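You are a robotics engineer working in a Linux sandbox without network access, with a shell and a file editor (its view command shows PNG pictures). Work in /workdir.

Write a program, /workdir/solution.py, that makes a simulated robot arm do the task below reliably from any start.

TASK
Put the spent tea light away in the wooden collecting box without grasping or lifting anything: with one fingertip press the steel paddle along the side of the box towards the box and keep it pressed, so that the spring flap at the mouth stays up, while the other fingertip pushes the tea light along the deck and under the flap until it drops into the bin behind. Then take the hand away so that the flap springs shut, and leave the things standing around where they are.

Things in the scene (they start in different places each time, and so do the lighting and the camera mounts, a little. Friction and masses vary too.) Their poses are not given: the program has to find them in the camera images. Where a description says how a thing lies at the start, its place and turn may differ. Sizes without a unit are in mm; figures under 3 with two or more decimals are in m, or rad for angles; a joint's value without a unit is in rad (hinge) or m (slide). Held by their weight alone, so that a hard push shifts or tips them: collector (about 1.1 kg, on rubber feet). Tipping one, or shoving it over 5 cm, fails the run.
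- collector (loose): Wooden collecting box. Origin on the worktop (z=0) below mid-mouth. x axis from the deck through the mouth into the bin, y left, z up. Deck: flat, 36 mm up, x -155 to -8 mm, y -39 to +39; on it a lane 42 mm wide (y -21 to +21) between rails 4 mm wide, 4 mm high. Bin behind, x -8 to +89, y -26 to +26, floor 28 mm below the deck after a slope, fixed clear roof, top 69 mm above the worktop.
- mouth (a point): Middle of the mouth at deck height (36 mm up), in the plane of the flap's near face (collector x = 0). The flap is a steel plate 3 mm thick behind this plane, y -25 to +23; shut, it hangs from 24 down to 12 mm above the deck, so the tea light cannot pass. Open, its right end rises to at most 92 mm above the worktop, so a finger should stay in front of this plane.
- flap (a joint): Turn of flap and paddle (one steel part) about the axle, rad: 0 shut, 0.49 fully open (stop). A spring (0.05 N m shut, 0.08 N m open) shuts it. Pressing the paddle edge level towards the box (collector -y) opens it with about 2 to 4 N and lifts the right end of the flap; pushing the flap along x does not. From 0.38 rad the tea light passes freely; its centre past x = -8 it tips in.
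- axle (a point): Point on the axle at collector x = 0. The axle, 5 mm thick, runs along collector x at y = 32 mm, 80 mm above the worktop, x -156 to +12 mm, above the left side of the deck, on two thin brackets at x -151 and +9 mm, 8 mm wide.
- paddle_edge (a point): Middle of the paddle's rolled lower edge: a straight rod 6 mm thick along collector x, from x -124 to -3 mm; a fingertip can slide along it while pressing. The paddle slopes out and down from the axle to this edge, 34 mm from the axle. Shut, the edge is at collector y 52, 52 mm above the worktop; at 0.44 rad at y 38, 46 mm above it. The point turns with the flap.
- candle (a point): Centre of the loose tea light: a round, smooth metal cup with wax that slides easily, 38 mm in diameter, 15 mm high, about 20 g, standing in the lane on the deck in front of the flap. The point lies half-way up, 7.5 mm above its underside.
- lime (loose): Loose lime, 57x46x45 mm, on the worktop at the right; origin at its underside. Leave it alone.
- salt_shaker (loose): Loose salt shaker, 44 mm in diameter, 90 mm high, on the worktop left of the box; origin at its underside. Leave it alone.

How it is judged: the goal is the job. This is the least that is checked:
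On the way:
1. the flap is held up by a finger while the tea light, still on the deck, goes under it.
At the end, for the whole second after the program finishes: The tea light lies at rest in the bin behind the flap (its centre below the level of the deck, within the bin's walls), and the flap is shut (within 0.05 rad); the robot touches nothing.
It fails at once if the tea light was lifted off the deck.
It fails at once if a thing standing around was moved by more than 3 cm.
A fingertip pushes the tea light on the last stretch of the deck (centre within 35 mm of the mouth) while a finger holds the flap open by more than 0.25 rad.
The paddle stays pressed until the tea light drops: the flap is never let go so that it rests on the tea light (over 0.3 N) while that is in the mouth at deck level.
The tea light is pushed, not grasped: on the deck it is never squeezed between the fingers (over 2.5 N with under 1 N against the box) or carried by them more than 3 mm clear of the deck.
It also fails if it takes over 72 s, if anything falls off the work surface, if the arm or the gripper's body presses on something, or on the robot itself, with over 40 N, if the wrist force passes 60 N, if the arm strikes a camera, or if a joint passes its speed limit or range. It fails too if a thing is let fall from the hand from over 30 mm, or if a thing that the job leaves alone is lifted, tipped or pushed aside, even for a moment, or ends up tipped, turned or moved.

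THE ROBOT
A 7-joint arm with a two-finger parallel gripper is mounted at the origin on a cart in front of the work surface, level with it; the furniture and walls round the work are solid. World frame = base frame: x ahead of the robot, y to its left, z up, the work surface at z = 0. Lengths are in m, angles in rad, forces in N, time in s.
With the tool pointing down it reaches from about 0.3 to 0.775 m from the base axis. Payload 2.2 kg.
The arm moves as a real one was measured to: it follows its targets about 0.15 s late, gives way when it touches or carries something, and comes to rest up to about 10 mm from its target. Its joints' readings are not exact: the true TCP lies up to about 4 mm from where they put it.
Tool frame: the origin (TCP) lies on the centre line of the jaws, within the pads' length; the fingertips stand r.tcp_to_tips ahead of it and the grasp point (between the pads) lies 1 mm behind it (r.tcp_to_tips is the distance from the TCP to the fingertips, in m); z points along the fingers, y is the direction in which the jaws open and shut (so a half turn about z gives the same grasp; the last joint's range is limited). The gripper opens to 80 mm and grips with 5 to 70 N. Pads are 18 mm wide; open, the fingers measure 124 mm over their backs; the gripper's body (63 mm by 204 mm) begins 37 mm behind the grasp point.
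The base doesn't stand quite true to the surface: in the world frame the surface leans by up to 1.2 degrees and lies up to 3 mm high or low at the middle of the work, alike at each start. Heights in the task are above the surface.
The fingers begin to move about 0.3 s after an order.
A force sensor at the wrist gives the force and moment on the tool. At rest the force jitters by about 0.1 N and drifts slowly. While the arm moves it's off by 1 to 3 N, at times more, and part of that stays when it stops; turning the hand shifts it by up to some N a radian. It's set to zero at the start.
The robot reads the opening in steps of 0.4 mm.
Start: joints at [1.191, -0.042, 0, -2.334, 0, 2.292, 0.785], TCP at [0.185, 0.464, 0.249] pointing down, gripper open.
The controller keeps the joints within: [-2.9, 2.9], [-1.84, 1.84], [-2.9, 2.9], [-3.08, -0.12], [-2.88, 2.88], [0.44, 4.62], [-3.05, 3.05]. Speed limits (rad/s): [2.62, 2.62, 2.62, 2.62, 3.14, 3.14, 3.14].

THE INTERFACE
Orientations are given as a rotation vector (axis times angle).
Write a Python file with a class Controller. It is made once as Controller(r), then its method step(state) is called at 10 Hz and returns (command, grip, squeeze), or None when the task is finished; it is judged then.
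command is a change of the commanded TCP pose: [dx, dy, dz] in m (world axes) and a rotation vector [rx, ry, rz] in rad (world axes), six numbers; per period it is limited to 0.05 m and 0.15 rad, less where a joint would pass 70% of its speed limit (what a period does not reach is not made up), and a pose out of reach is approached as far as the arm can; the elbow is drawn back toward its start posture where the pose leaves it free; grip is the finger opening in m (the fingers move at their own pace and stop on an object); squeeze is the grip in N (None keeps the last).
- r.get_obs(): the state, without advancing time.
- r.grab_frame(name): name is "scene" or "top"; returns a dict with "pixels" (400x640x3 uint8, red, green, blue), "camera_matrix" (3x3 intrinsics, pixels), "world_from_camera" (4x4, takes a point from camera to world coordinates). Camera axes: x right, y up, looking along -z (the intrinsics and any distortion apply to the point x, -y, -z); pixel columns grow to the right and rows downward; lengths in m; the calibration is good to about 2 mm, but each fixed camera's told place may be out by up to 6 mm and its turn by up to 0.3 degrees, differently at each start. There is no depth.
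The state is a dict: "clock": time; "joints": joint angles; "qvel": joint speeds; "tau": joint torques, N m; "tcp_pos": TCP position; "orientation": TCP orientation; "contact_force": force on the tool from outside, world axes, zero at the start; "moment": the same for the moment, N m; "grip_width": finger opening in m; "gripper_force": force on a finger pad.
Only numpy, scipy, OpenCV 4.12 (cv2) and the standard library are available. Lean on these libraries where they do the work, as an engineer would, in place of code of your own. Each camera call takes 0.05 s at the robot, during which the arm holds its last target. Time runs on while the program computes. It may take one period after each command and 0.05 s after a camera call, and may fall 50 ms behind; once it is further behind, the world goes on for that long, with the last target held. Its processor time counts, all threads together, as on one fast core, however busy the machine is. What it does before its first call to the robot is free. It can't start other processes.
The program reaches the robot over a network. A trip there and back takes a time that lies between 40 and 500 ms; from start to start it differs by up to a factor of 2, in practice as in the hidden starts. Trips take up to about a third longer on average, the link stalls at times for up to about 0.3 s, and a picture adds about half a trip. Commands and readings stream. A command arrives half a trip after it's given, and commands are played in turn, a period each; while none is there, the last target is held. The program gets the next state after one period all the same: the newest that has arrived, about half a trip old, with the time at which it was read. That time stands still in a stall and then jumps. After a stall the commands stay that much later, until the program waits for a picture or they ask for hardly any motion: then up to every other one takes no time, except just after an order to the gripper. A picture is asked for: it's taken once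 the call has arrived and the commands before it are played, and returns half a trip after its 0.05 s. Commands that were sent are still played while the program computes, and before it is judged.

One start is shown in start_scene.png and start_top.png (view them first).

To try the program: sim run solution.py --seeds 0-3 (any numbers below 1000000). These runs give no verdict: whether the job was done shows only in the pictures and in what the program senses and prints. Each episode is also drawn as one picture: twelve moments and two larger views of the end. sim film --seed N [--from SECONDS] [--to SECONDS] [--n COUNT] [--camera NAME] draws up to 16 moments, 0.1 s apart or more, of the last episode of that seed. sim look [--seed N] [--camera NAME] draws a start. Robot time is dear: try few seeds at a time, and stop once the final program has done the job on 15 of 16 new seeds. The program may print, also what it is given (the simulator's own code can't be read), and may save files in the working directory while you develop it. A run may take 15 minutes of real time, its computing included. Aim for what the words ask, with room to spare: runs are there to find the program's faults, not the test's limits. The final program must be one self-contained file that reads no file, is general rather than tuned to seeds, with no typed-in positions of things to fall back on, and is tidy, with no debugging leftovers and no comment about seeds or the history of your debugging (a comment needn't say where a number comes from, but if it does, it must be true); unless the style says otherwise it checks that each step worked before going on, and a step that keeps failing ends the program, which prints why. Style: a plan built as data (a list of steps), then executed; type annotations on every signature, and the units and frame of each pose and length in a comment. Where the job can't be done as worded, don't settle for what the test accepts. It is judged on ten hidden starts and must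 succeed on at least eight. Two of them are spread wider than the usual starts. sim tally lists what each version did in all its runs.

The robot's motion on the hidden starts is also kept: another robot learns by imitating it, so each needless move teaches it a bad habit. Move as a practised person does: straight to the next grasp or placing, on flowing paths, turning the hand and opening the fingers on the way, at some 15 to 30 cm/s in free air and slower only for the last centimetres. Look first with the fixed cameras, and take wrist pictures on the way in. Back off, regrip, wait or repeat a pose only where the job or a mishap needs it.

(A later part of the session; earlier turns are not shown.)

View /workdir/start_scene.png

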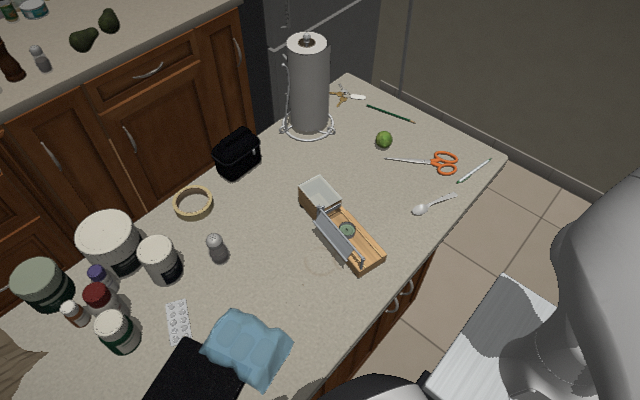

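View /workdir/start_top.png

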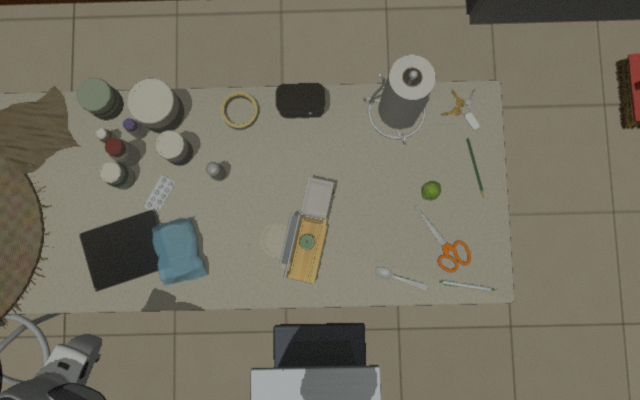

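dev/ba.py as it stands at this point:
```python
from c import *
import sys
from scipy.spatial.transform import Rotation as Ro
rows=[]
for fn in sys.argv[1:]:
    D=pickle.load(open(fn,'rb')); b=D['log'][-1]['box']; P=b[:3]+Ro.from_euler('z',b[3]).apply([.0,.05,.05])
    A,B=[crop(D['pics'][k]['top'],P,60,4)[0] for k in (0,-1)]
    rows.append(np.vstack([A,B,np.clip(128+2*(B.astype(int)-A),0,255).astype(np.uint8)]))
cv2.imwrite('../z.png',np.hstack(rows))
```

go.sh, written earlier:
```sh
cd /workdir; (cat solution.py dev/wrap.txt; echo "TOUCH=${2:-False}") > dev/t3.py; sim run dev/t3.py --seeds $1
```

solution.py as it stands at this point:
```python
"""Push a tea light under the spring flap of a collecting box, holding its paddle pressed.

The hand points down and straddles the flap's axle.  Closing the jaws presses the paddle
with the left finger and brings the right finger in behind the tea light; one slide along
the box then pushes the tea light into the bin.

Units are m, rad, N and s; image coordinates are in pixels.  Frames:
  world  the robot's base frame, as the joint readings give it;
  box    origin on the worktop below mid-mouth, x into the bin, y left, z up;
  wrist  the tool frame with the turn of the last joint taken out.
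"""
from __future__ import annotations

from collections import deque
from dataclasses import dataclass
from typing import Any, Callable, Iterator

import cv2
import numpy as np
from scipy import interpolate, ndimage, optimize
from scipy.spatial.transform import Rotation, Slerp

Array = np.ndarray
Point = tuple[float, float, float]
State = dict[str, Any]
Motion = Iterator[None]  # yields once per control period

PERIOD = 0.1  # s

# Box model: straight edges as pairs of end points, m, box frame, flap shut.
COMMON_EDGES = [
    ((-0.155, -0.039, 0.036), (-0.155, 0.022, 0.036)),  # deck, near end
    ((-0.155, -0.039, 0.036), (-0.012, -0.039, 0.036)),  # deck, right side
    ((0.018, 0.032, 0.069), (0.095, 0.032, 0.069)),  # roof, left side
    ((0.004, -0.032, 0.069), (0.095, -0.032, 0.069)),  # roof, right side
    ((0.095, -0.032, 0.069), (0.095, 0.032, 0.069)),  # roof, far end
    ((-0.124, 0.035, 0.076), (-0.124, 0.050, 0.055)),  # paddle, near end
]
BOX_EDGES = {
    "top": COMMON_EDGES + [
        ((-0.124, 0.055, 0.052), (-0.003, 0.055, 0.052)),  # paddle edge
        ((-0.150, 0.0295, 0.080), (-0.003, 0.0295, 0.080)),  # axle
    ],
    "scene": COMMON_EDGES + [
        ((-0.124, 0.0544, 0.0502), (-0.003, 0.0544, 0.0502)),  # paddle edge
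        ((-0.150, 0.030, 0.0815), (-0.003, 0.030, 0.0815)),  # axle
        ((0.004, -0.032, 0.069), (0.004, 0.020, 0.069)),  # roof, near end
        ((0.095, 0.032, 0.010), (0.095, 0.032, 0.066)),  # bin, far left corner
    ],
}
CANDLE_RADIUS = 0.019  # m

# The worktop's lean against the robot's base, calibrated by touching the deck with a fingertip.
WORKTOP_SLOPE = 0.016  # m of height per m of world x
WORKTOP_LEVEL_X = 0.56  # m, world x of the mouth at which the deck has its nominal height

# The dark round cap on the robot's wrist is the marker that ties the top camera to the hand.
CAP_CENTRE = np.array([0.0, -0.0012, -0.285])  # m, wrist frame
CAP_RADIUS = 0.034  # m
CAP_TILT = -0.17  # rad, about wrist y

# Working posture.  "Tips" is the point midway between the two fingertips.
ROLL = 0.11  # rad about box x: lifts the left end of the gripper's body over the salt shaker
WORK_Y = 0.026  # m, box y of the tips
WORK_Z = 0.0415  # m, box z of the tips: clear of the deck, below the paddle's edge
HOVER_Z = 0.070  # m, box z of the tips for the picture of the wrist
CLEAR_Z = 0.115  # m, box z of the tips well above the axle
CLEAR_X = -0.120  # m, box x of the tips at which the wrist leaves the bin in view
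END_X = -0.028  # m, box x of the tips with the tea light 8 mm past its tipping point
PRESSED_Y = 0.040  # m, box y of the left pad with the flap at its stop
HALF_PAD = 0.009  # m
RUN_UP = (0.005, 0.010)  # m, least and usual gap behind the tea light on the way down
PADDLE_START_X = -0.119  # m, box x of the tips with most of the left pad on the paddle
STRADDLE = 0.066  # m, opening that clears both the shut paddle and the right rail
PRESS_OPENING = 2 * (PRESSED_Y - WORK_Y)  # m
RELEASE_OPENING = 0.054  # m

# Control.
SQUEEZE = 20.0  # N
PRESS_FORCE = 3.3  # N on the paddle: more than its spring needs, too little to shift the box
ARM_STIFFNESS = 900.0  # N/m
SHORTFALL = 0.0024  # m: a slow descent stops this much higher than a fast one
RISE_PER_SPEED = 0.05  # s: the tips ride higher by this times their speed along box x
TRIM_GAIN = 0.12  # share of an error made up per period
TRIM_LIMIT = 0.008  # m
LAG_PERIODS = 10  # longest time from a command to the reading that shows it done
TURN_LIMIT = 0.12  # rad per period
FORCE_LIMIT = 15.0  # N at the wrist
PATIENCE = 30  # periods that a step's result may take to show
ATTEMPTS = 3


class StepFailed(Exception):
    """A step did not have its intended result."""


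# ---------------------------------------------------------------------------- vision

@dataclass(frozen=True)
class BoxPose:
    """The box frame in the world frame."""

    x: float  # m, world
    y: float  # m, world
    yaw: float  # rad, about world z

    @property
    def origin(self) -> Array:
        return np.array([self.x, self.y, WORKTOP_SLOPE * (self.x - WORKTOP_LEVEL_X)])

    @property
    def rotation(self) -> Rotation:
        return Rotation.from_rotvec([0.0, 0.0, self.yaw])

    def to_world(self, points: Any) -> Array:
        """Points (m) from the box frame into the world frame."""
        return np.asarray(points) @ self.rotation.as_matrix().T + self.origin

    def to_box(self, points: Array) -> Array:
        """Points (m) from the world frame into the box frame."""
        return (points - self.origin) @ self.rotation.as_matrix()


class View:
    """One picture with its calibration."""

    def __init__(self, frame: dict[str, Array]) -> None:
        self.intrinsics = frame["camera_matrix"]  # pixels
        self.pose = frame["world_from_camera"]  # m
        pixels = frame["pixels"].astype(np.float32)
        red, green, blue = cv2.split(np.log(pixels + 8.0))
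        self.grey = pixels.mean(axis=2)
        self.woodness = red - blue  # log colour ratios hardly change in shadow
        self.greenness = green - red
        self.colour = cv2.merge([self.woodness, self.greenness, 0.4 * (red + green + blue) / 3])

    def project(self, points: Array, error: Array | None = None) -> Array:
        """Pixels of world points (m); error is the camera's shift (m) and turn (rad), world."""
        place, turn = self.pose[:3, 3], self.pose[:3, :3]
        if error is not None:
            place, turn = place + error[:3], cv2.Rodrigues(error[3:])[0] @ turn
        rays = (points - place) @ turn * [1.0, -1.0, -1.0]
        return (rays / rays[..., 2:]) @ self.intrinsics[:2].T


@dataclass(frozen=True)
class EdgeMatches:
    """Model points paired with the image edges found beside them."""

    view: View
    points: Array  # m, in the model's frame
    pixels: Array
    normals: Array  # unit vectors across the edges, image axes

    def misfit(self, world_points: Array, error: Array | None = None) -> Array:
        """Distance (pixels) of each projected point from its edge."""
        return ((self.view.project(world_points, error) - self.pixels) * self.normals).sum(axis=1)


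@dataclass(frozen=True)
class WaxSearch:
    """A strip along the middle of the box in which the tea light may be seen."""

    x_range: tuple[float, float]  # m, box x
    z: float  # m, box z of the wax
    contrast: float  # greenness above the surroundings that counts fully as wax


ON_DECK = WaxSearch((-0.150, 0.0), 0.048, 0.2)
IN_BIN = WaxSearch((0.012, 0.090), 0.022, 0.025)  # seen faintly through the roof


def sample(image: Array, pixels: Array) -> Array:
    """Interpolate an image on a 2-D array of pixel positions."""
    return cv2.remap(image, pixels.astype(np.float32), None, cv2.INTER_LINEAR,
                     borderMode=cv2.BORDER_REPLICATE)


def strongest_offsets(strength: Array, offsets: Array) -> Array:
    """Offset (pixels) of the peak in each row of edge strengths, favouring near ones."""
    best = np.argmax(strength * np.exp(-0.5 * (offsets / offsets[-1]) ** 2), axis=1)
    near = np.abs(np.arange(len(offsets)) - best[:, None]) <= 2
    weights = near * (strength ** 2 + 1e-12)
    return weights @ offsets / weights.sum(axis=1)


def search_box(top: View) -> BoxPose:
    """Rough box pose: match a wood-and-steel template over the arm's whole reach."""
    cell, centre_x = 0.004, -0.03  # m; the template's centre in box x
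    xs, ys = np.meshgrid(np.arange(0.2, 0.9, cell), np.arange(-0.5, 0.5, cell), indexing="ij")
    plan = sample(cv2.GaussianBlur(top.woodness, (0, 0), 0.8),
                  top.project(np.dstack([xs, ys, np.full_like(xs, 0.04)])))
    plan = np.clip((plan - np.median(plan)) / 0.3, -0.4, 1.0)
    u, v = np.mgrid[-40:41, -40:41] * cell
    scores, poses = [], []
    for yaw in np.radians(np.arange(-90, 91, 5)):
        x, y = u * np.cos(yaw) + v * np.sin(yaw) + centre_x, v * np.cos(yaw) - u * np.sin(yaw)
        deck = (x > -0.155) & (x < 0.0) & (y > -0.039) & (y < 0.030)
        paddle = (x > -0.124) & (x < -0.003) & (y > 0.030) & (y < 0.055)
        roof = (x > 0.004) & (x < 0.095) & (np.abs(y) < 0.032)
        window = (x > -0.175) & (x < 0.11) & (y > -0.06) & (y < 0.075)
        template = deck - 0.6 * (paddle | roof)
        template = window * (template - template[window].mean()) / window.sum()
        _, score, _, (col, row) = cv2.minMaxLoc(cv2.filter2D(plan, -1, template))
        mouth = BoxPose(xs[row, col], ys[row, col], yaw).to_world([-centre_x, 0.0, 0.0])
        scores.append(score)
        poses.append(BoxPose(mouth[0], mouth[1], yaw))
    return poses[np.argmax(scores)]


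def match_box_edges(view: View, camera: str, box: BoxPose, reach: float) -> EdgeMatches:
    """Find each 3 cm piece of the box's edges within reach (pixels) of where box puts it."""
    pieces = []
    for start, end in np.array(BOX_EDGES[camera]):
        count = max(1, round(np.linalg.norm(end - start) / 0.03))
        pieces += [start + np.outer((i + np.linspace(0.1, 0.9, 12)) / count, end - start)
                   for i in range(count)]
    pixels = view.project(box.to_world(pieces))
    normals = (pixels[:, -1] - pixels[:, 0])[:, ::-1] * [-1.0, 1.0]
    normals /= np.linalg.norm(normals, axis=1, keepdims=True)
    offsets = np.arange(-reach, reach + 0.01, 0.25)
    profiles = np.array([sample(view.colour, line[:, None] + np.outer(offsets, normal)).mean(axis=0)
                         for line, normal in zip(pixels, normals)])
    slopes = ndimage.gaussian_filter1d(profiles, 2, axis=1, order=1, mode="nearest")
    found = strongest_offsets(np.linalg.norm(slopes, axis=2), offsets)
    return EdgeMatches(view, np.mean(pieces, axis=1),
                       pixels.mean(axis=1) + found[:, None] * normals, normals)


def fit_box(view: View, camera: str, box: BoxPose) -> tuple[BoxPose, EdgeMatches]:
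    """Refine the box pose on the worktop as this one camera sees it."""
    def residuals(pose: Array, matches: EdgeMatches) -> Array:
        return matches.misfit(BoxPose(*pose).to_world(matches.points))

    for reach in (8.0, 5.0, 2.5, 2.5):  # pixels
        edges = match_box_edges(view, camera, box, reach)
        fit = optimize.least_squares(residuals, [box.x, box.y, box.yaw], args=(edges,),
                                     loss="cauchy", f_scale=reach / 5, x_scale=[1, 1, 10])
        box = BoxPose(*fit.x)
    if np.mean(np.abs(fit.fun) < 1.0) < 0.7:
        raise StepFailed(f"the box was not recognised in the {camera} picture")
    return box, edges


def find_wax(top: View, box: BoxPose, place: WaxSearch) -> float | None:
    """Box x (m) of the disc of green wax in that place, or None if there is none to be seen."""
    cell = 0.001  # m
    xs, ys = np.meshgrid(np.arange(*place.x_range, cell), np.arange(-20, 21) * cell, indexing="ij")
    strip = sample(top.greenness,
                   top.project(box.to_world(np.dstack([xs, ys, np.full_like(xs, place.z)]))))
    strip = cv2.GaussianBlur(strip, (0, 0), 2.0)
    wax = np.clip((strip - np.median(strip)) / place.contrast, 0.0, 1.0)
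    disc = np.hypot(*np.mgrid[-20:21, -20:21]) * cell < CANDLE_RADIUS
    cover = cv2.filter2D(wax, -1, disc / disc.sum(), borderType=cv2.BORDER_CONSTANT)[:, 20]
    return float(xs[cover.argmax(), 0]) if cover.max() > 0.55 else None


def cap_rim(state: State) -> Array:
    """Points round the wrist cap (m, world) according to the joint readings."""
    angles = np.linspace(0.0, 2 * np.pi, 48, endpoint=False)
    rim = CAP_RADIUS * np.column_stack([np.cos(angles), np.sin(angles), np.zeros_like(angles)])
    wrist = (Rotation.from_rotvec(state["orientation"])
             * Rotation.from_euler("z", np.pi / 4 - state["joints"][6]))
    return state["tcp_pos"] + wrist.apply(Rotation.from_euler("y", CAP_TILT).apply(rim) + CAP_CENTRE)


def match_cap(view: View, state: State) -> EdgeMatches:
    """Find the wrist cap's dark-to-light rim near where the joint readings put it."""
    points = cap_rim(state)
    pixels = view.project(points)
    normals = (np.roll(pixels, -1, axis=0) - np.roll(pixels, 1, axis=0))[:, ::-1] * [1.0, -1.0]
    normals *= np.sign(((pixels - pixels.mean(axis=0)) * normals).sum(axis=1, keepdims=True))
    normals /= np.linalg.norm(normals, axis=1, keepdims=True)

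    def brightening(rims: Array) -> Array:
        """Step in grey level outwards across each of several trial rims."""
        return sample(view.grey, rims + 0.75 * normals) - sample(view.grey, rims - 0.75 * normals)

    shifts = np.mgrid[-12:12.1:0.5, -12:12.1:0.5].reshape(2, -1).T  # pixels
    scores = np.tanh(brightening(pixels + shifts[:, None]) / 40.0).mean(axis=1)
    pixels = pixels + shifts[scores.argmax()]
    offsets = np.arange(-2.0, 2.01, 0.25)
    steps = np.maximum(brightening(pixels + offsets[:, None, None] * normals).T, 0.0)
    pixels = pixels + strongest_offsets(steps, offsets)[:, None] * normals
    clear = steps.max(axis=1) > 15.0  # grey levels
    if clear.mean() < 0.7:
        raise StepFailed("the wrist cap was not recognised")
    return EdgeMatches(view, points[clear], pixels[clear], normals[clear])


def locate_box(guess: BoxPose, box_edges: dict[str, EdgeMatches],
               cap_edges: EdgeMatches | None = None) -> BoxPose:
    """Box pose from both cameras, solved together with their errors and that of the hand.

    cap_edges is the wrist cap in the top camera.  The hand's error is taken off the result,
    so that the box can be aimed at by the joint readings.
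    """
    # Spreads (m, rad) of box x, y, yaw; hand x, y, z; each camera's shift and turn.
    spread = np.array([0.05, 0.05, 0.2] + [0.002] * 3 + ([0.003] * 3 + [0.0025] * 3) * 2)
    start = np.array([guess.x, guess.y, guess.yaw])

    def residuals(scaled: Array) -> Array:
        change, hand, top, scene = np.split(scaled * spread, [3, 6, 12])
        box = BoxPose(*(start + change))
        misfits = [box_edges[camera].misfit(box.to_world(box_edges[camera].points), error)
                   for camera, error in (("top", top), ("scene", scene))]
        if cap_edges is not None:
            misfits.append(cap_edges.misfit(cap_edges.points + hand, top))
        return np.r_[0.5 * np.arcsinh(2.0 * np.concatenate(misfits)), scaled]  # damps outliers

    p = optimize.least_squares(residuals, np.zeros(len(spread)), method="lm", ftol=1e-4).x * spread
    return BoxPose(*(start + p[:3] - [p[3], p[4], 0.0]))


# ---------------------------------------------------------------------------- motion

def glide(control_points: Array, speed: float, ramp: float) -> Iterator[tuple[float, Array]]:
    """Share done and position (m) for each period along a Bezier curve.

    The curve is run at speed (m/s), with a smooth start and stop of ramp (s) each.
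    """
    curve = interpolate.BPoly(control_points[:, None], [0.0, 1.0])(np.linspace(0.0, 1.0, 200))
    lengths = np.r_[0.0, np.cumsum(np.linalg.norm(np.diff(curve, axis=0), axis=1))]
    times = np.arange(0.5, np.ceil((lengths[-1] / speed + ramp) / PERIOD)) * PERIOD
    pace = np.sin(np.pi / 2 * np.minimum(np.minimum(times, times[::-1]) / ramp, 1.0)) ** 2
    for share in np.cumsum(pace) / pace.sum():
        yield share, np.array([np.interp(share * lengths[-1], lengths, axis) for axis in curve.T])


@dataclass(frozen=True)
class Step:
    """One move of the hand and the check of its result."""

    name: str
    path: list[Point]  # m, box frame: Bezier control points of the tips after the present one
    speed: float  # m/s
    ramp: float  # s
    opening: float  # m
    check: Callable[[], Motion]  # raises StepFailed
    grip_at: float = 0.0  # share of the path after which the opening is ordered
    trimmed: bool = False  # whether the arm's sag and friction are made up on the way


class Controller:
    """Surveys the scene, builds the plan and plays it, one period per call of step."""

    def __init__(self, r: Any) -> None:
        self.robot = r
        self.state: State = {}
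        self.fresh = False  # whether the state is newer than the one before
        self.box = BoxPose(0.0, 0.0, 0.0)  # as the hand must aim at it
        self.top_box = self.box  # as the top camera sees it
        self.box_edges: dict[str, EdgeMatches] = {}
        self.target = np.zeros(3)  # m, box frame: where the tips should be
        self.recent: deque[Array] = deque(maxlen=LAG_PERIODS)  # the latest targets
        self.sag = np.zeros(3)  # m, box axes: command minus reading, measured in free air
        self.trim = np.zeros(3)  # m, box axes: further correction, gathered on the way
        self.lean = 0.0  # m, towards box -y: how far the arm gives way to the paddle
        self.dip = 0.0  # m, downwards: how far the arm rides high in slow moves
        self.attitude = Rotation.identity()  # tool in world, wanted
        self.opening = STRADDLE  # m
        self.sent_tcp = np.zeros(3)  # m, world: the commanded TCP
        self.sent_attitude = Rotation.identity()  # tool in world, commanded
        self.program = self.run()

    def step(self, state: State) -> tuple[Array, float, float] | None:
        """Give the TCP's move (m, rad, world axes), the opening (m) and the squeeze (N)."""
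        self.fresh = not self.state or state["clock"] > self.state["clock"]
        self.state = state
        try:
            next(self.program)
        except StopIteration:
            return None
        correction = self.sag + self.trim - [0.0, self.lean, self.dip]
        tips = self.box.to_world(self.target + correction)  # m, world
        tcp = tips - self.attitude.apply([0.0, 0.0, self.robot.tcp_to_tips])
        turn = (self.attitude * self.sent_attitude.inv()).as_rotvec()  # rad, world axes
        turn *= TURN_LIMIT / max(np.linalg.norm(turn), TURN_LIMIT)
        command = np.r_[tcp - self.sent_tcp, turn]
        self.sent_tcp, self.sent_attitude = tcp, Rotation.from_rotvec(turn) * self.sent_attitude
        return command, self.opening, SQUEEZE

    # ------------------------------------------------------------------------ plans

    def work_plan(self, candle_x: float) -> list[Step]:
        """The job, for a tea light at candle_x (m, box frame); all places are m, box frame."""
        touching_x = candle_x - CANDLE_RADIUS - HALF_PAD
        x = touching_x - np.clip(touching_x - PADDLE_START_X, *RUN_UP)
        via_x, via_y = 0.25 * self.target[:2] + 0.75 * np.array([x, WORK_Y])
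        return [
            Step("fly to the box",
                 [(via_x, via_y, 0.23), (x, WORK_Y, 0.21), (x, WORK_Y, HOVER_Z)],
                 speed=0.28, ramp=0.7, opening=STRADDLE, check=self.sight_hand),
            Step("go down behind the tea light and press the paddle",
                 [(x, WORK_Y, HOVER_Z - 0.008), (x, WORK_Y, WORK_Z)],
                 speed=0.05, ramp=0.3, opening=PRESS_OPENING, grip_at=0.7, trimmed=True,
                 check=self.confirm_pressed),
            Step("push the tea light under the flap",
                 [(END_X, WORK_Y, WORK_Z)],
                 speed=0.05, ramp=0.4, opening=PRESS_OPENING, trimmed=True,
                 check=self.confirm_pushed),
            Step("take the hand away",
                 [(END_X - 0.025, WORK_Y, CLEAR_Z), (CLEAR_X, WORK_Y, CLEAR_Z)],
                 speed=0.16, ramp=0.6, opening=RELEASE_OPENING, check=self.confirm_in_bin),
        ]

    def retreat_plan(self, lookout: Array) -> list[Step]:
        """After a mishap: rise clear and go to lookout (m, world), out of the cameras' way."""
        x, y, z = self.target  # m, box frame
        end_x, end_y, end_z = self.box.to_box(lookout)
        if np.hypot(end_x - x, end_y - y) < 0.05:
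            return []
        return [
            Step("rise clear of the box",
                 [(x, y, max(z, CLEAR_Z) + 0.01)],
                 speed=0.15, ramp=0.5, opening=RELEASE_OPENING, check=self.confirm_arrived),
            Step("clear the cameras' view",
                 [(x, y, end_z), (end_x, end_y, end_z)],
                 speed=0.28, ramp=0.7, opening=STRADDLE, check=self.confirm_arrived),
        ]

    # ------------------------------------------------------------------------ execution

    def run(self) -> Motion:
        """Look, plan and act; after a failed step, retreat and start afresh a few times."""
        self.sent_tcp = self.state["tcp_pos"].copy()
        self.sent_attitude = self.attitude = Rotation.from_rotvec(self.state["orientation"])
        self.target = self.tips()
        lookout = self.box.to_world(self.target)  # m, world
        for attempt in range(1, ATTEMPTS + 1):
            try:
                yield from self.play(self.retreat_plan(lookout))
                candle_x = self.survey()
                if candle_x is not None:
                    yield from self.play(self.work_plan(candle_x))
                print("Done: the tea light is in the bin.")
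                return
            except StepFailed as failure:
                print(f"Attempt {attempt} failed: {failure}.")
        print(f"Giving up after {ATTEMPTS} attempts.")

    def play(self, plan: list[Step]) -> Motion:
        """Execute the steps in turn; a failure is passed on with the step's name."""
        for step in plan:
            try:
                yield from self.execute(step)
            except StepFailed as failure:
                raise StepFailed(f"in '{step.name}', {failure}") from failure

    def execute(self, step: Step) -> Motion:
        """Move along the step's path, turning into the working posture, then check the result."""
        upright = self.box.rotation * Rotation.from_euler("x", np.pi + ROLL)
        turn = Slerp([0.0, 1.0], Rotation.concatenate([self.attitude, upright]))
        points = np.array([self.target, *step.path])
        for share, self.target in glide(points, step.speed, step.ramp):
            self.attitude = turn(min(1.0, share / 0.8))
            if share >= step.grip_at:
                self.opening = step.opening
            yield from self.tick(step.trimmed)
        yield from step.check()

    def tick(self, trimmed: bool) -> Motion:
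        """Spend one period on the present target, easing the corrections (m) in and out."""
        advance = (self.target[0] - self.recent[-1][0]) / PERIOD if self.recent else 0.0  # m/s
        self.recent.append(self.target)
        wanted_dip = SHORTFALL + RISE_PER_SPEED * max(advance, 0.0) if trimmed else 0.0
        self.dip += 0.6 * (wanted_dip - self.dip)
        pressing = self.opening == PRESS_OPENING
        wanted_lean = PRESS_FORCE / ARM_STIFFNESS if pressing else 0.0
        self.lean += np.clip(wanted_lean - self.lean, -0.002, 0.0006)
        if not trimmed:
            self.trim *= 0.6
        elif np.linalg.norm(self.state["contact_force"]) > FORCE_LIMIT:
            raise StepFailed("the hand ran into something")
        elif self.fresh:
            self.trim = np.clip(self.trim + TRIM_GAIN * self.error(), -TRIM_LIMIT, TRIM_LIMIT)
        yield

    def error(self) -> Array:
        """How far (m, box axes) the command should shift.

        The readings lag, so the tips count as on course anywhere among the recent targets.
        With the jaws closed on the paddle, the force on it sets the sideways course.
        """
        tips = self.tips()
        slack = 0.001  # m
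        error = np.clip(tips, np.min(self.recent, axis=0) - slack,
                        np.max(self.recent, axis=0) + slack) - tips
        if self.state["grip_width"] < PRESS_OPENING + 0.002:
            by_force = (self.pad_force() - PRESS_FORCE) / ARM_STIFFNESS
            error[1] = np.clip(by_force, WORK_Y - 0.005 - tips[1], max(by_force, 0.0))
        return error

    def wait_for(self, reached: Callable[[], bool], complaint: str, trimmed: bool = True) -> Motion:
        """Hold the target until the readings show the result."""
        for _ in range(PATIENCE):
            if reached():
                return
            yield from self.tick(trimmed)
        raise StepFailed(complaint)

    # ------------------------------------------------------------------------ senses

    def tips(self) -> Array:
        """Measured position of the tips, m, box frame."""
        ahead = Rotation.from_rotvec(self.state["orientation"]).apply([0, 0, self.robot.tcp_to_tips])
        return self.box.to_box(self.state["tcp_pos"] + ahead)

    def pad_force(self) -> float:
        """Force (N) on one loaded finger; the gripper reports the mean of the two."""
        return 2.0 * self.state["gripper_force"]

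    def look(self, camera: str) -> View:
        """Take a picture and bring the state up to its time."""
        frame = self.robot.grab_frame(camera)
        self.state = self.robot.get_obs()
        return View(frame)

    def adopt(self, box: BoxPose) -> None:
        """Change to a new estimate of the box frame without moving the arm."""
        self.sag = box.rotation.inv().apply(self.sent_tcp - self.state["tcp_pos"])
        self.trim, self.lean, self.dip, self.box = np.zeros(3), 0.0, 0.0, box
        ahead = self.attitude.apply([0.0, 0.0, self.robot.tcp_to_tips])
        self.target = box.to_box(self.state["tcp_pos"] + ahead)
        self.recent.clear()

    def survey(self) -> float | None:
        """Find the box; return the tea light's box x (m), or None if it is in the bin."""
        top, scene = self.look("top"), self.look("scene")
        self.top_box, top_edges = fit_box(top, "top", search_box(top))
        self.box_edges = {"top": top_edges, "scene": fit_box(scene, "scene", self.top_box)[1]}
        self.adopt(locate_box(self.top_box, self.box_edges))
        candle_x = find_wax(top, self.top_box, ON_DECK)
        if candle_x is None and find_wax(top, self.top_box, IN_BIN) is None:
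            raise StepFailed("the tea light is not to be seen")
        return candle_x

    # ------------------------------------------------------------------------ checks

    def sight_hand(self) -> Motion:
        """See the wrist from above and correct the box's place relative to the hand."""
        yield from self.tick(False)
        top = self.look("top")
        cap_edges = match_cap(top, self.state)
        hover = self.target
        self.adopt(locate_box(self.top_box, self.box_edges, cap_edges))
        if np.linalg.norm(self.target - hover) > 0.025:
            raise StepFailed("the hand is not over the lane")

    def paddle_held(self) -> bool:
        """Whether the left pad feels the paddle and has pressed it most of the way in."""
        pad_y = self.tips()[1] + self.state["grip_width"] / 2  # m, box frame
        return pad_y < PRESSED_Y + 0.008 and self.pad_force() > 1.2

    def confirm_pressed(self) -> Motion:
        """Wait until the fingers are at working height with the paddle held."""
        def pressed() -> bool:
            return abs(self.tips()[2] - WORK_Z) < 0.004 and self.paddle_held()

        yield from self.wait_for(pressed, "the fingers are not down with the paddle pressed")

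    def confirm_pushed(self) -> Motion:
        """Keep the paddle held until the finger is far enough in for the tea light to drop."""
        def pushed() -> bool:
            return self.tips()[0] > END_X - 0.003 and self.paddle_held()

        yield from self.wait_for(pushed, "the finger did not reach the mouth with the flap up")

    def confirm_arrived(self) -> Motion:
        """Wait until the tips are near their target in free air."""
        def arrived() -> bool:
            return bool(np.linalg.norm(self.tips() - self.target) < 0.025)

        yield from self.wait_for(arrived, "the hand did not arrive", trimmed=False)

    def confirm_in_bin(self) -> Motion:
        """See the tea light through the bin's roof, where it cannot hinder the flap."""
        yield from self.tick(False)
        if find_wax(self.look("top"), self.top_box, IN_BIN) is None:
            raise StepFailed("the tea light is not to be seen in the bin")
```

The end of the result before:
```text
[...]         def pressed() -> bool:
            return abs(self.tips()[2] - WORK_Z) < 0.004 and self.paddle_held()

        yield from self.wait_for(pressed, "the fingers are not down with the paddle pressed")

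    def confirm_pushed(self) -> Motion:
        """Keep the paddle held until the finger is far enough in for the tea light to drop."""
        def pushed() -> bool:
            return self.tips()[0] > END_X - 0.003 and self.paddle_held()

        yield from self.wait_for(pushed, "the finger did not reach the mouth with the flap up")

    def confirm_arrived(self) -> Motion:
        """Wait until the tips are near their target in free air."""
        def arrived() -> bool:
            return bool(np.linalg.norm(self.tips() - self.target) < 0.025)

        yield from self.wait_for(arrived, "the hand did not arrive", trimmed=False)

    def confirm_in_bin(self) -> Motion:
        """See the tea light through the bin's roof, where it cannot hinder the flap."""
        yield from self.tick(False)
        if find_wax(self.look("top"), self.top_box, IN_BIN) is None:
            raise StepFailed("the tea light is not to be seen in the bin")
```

```bash
cd /workdir; python3 - <<'E'
s=open('solution.py').read()
s=s.replace("> 15.0  # grey levels","> 10.0  # grey levels")
s=s.replace("""    return state["tcp_pos"] + wrist.apply(Rotation.from_euler("y", CAP_TILT).apply(rim) + CAP_CENTRE)""","""    on_wrist = Rotation.from_euler("y", CAP_TILT).apply(rim) + CAP_CENTRE  # m, wrist frame
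    return state["tcp_pos"] + wrist.apply(on_wrist)""")
s=s.replace("""        ahead = Rotation.from_rotvec(self.state["orientation"]).apply([0, 0, self.robot.tcp_to_tips])
""","""        tool = Rotation.from_rotvec(self.state["orientation"])
        ahead = tool.apply([0.0, 0.0, self.robot.tcp_to_tips])
""")
s=s.replace("        slack = 0.001  # m\n","        slack, overreach = 0.001, 0.005  # m; overreach is the most the tips follow a sliding box\n").replace("WORK_Y - 0.005 - tips[1]","WORK_Y - overreach - tips[1]")
open('solution.py','w').write(s)
E
mv data/r*.pkl data/old; sh dev/go.sh 114,149,139,142,162,101 | grep -v drawn
```

```text
seed 114: ran (11.96 s, 0.13 s of it while the program computed)
  peaks (forces smoothed over 0.04 s; joint_speed as a share of its limit): {'wrist_N': 4.39, 'joint_speed': 0.28}
  printed:
    Done: the tea light is in the bin.
    /workdir/data/r389338.pkl
    box 0.671 -0.120 8 in bin x 0.04600000000000003 contrast 0.058 periods {'fly ': 36, 'go d': 15, 'push': 22, 'take': 15}
    push x -103.3..-24.8 z 40.4..42.4 | last stretch pad_y 41.2..41.3 force 3.6..3.8
seed 149: ran (12.95 s, 0.13 s of it while the program computed)
  peaks (forces smoothed over 0.04 s; joint_speed as a share of its limit): {'wrist_N': 4.84, 'joint_speed': 0.34}
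  printed:
    Done: the tea light is in the bin.
    /workdir/data/r401549.pkl
    box 0.577 -0.192 10 in bin x 0.04600000000000003 contrast 0.050 periods {'fly ': 36, 'go d': 16, 'push': 25, 'take': 15}
    push x -107.1..-26.4 z 41.2..43.4 | last stretch pad_y 40.9..41.0 force 3.9..4.1
seed 139: ran (11.01 s, 0.13 s of it while the program computed)
  peaks (forces smoothed over 0.04 s; joint_speed as a share of its limit): {'wrist_N': 5.08, 'joint_speed': 0.37}
  printed:
    Done: the tea light is in the bin.
    /workdir/data/r414579.pkl
    box 0.485 -0.014 -17 in bin x 0.05100000000000003 contrast 0.050 periods {'fly ': 29, 'go d': 14, 'push': 19, 'take': 15}
    push x -90.3..-25.8 z 41.6..43.2 | last stretch pad_y 41.6..41.7 force 3.8..4.5
seed 142: ran (12.64 s, 0.12 s of it while the program computed)
  peaks (forces smoothed over 0.04 s; joint_speed as a share of its limit): {'wrist_N': 4.75, 'joint_speed': 0.33}
  printed:
    Done: the tea light is in the bin.
    /workdir/data/r388120.pkl
    box 0.587 -0.169 19 in bin x 0.045000000000000026 contrast 0.047 periods {'fly ': 36, 'go d': 16, 'push': 22, 'take': 15}
    push x -95.8..-26.9 z 40.9..43.2 | last stretch pad_y 41.0..41.1 force 3.7..4.1
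seed 162: ran (12.69 s, 0.12 s of it while the program computed)
  peaks (forces smoothed over 0.04 s; joint_speed as a share of its limit): {'wrist_N': 4.44, 'joint_speed': 0.33}
  printed:
    Done: the tea light is in the bin.
    /workdir/data/r389265.pkl
    box 0.609 -0.162 12 in bin x 0.054000000000000034 contrast 0.052 periods {'fly ': 36, 'go d': 16, 'push': 26, 'take': 15}
    push x -120.2..-26.3 z 41.0..43.2 | last stretch pad_y 40.5..40.7 force 3.6..3.7
seed 101: ran (12.57 s, 0.12 s of it while the program computed)
  peaks (forces smoothed over 0.04 s; joint_speed as a share of its limit): {'wrist_N': 4.16, 'joint_speed': 0.29}
  printed:
    Done: the tea light is in the bin.
    /workdir/data/r383493.pkl
    box 0.648 -0.088 4 in bin x 0.05300000000000003 contrast 0.041 periods {'fly ': 34, 'go d': 16, 'push': 24, 'take': 15}
    push x -113.4..-24.6 z 39.8..41.7 | last stretch pad_y 40.6..40.7 force 3.6..3.8
6 run
```

```bash
cd /workdir/dev; python3 ba.py ../data/r*.pkl; cd ..; sim run solution.py --seeds 2000-2007
```

View /workdir/z.png

```text
seed 2000: ran (10.37 s, 0.13 s of it while the program computed)
  peaks (forces smoothed over 0.04 s; joint_speed as a share of its limit): {'wrist_N': 4.89, 'joint_speed': 0.32}
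  printed:
    Done: the tea light is in the bin.
seed 2001: ran (11.47 s, 0.13 s of it while the program computed)
  peaks (forces smoothed over 0.04 s; joint_speed as a share of its limit): {'wrist_N': 4.29, 'joint_speed': 0.31}
  printed:
    Done: the tea light is in the bin.
seed 2002: ran (11.62 s, 0.14 s of it while the program computed)
  peaks (forces smoothed over 0.04 s; joint_speed as a share of its limit): {'wrist_N': 4.71, 'joint_speed': 0.33}
  printed:
    Done: the tea light is in the bin.
seed 2003: ran (10.23 s, 0.12 s of it while the program computed)
  peaks (forces smoothed over 0.04 s; joint_speed as a share of its limit): {'wrist_N': 3.89, 'joint_speed': 0.27}
  printed:
    Done: the tea light is in the bin.
seed 2004: ran (12.07 s, 0.12 s of it while the program computed)
  peaks (forces smoothed over 0.04 s; joint_speed as a share of its limit): {'wrist_N': 4.61, 'joint_speed': 0.33}
  printed:
    Done: the tea light is in the bin.
seed 2005: ran (11.76 s, 0.12 s of it while the program computed)
  peaks (forces smoothed over 0.04 s; joint_speed as a share of its limit): {'wrist_N': 4.51, 'joint_speed': 0.32}
  printed:
    Done: the tea light is in the bin.
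seed 2006: ran (11.56 s, 0.12 s of it while the program computed)
  peaks (forces smoothed over 0.04 s; joint_speed as a share of its limit): {'wrist_N': 4.44, 'joint_speed': 0.32}
  printed:
    Done: the tea light is in the bin.
seed 2007: ran (11.1 s, 0.12 s of it while the program computed)
  peaks (forces smoothed over 0.04 s; joint_speed as a share of its limit): {'wrist_N': 5.1, 'joint_speed': 0.37}
  printed:
    Done: the tea light is in the bin.
seed 2000 drawn, picture: /workdir/pics/film_44_2000.png
seed 2001 drawn, picture: /workdir/pics/film_44_2001.png
seed 2002 drawn, picture: /workdir/pics/film_44_2002.png
seed 2003 drawn, picture: /workdir/pics/film_44_2003.png
seed 2004 drawn, picture: /workdir/pics/film_44_2004.png
seed 2005 drawn, picture: /workdir/pics/film_44_2005.png
seed 2006 drawn, picture: /workdir/pics/film_44_2006.png
seed 2007 drawn, picture: /workdir/pics/film_44_2007.png
8 run
```

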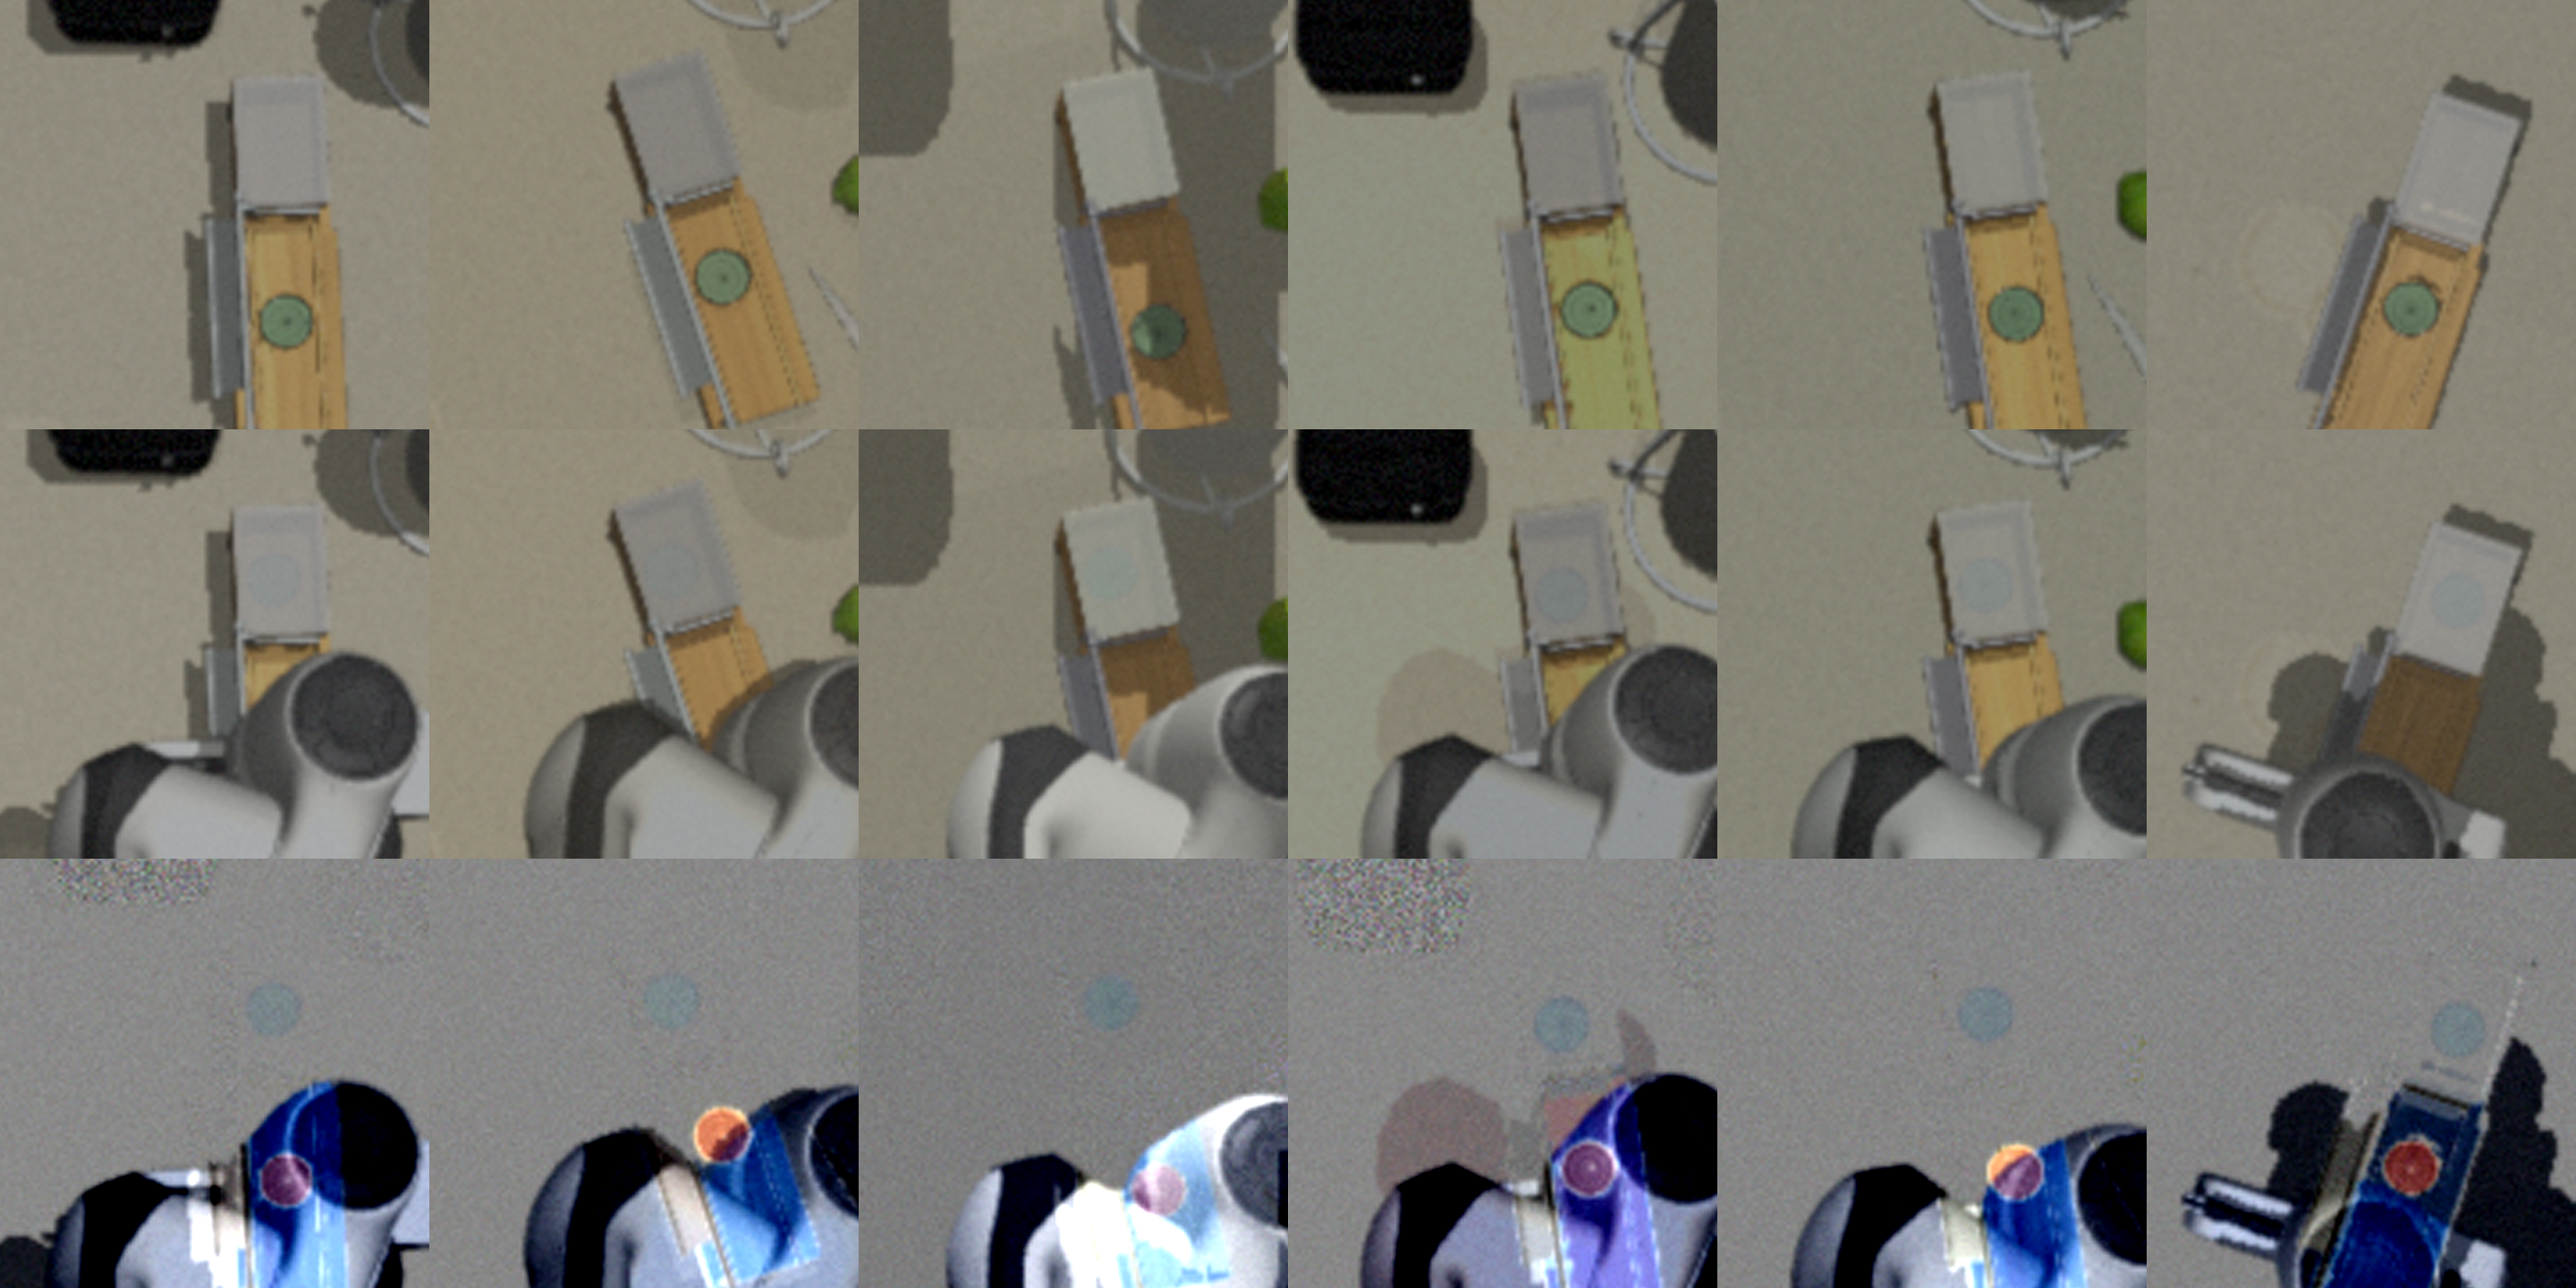

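```bash
cd /workdir; sim run solution.py --seeds 2008-2015 | grep -v drawn; python3 -c "
import cv2,glob,numpy as np
L=[]
for s in range(2000,2016):
    im=cv2.imread(glob.glob(f'pics/film_*_{s}.png')[0]); L.append(cv2.resize(im[675+90:675+330,120:480],None,fx=1.4,fy=1.4,interpolation=cv2.INTER_CUBIC))
cv2.imwrite('z.png',np.vstack([np.hstack(L[i:i+4]) for i in range(0,16,4)]))"; sim tally
```

View /workdir/z.png

```text
seed 2008: ran (12.13 s, 0.12 s of it while the program computed)
  peaks (forces smoothed over 0.04 s; joint_speed as a share of its limit): {'wrist_N': 4.53, 'joint_speed': 0.31}
  printed:
    Done: the tea light is in the bin.
seed 2009: ran (11.67 s, 0.13 s of it while the program computed)
  peaks (forces smoothed over 0.04 s; joint_speed as a share of its limit): {'wrist_N': 4.21, 'joint_speed': 0.3}
  printed:
    Done: the tea light is in the bin.
seed 2010: ran (11.01 s, 0.13 s of it while the program computed)
  peaks (forces smoothed over 0.04 s; joint_speed as a share of its limit): {'wrist_N': 4.24, 'joint_speed': 0.31}
  printed:
    Done: the tea light is in the bin.
seed 2011: ran (11.27 s, 0.14 s of it while the program computed)
  peaks (forces smoothed over 0.04 s; joint_speed as a share of its limit): {'wrist_N': 5.0, 'joint_speed': 0.37}
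  printed:
    Done: the tea light is in the bin.
seed 2012: ran (11.01 s, 0.13 s of it while the program computed)
  peaks (forces smoothed over 0.04 s; joint_speed as a share of its limit): {'wrist_N': 4.7, 'joint_speed': 0.34}
  printed:
    Done: the tea light is in the bin.
seed 2013: ran (12.21 s, 0.12 s of it while the program computed)
  peaks (forces smoothed over 0.04 s; joint_speed as a share of its limit): {'wrist_N': 5.37, 'joint_speed': 0.34}
  printed:
    Done: the tea light is in the bin.
seed 2014: ran (10.74 s, 0.12 s of it while the program computed)
  peaks (forces smoothed over 0.04 s; joint_speed as a share of its limit): {'wrist_N': 4.27, 'joint_speed': 0.3}
  printed:
    Done: the tea light is in the bin.
seed 2015: ran (11.22 s, 0.12 s of it while the program computed)
  peaks (forces smoothed over 0.04 s; joint_speed as a share of its limit): {'wrist_N': 4.45, 'joint_speed': 0.35}
  printed:
    Done: the tea light is in the bin.
8 run
version 1, dev/grab.py: 12 runs, on seeds 0-11; peak wrist force 0 N, highest fall 0 mm, largest shift of a thing to be left alone 0 mm
version 2, dev/t1.py: 1 runs, on seeds 8; peak wrist force 3 N, highest fall 0 mm, largest shift of a thing to be left alone 0 mm
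version 3, dev/t2.py: 1 runs, on seeds 0; peak wrist force 8 N, highest fall 4 mm, largest shift of a thing to be left alone 0 mm
version 4, dev/t3.py: 2 runs, on seeds 1-2; peak wrist force 8 N, highest fall 5 mm, largest shift of a thing to be left alone 0 mm
version 5, dev/t3.py: 4 runs, on seeds 3-6; peak wrist force 7 N, highest fall 5 mm, largest shift of a thing to be left alone 0 mm
version 6, dev/t4.py: 2 runs, on seeds 7,9; peak wrist force 4 N, highest fall 4 mm, largest shift of a thing to be left alone 0 mm
version 7, dev/t3.py: 4 runs, on seeds 8,105,119,125; peak wrist force 0 N, highest fall 0 mm, largest shift of a thing to be left alone 0 mm
version 8, dev/t3.py: 4 runs, on seeds 8,105,119,125; peak wrist force 4 N, highest fall 5 mm, largest shift of a thing to be left alone 0 mm
version 9, dev/t3.py: 6 runs, on seeds 101,114,139,142,149,162; peak wrist force 5 N, highest fall 5 mm, largest shift of a thing to be left alone 0 mm
version 10, solution.py as it stands: 16 runs, on seeds 2000-2015; peak wrist force 5 N, highest fall 5 mm, largest shift of a thing to be left alone 0 mm
```

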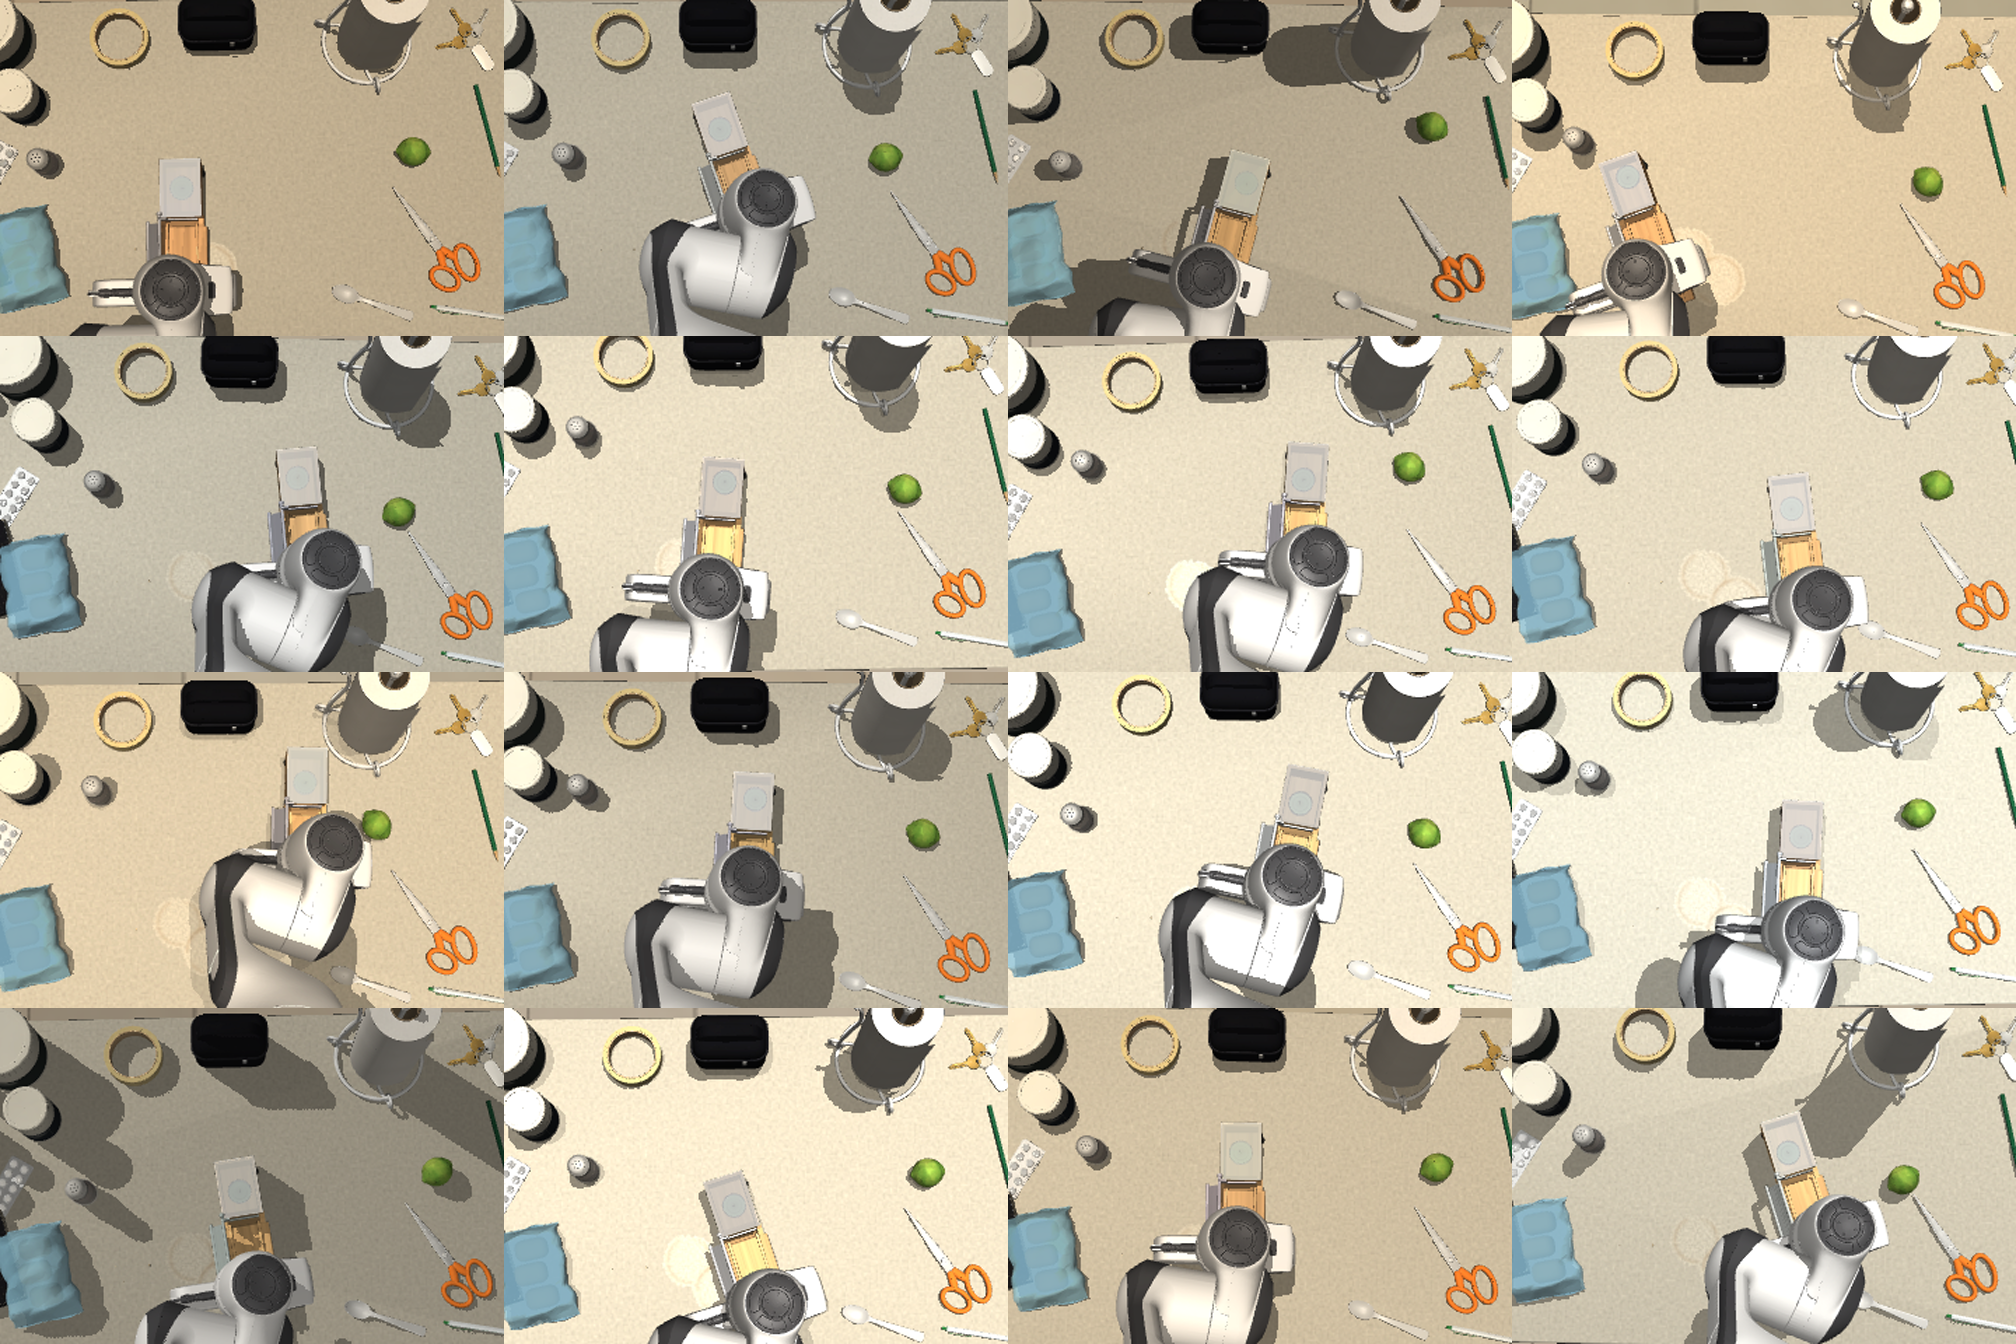

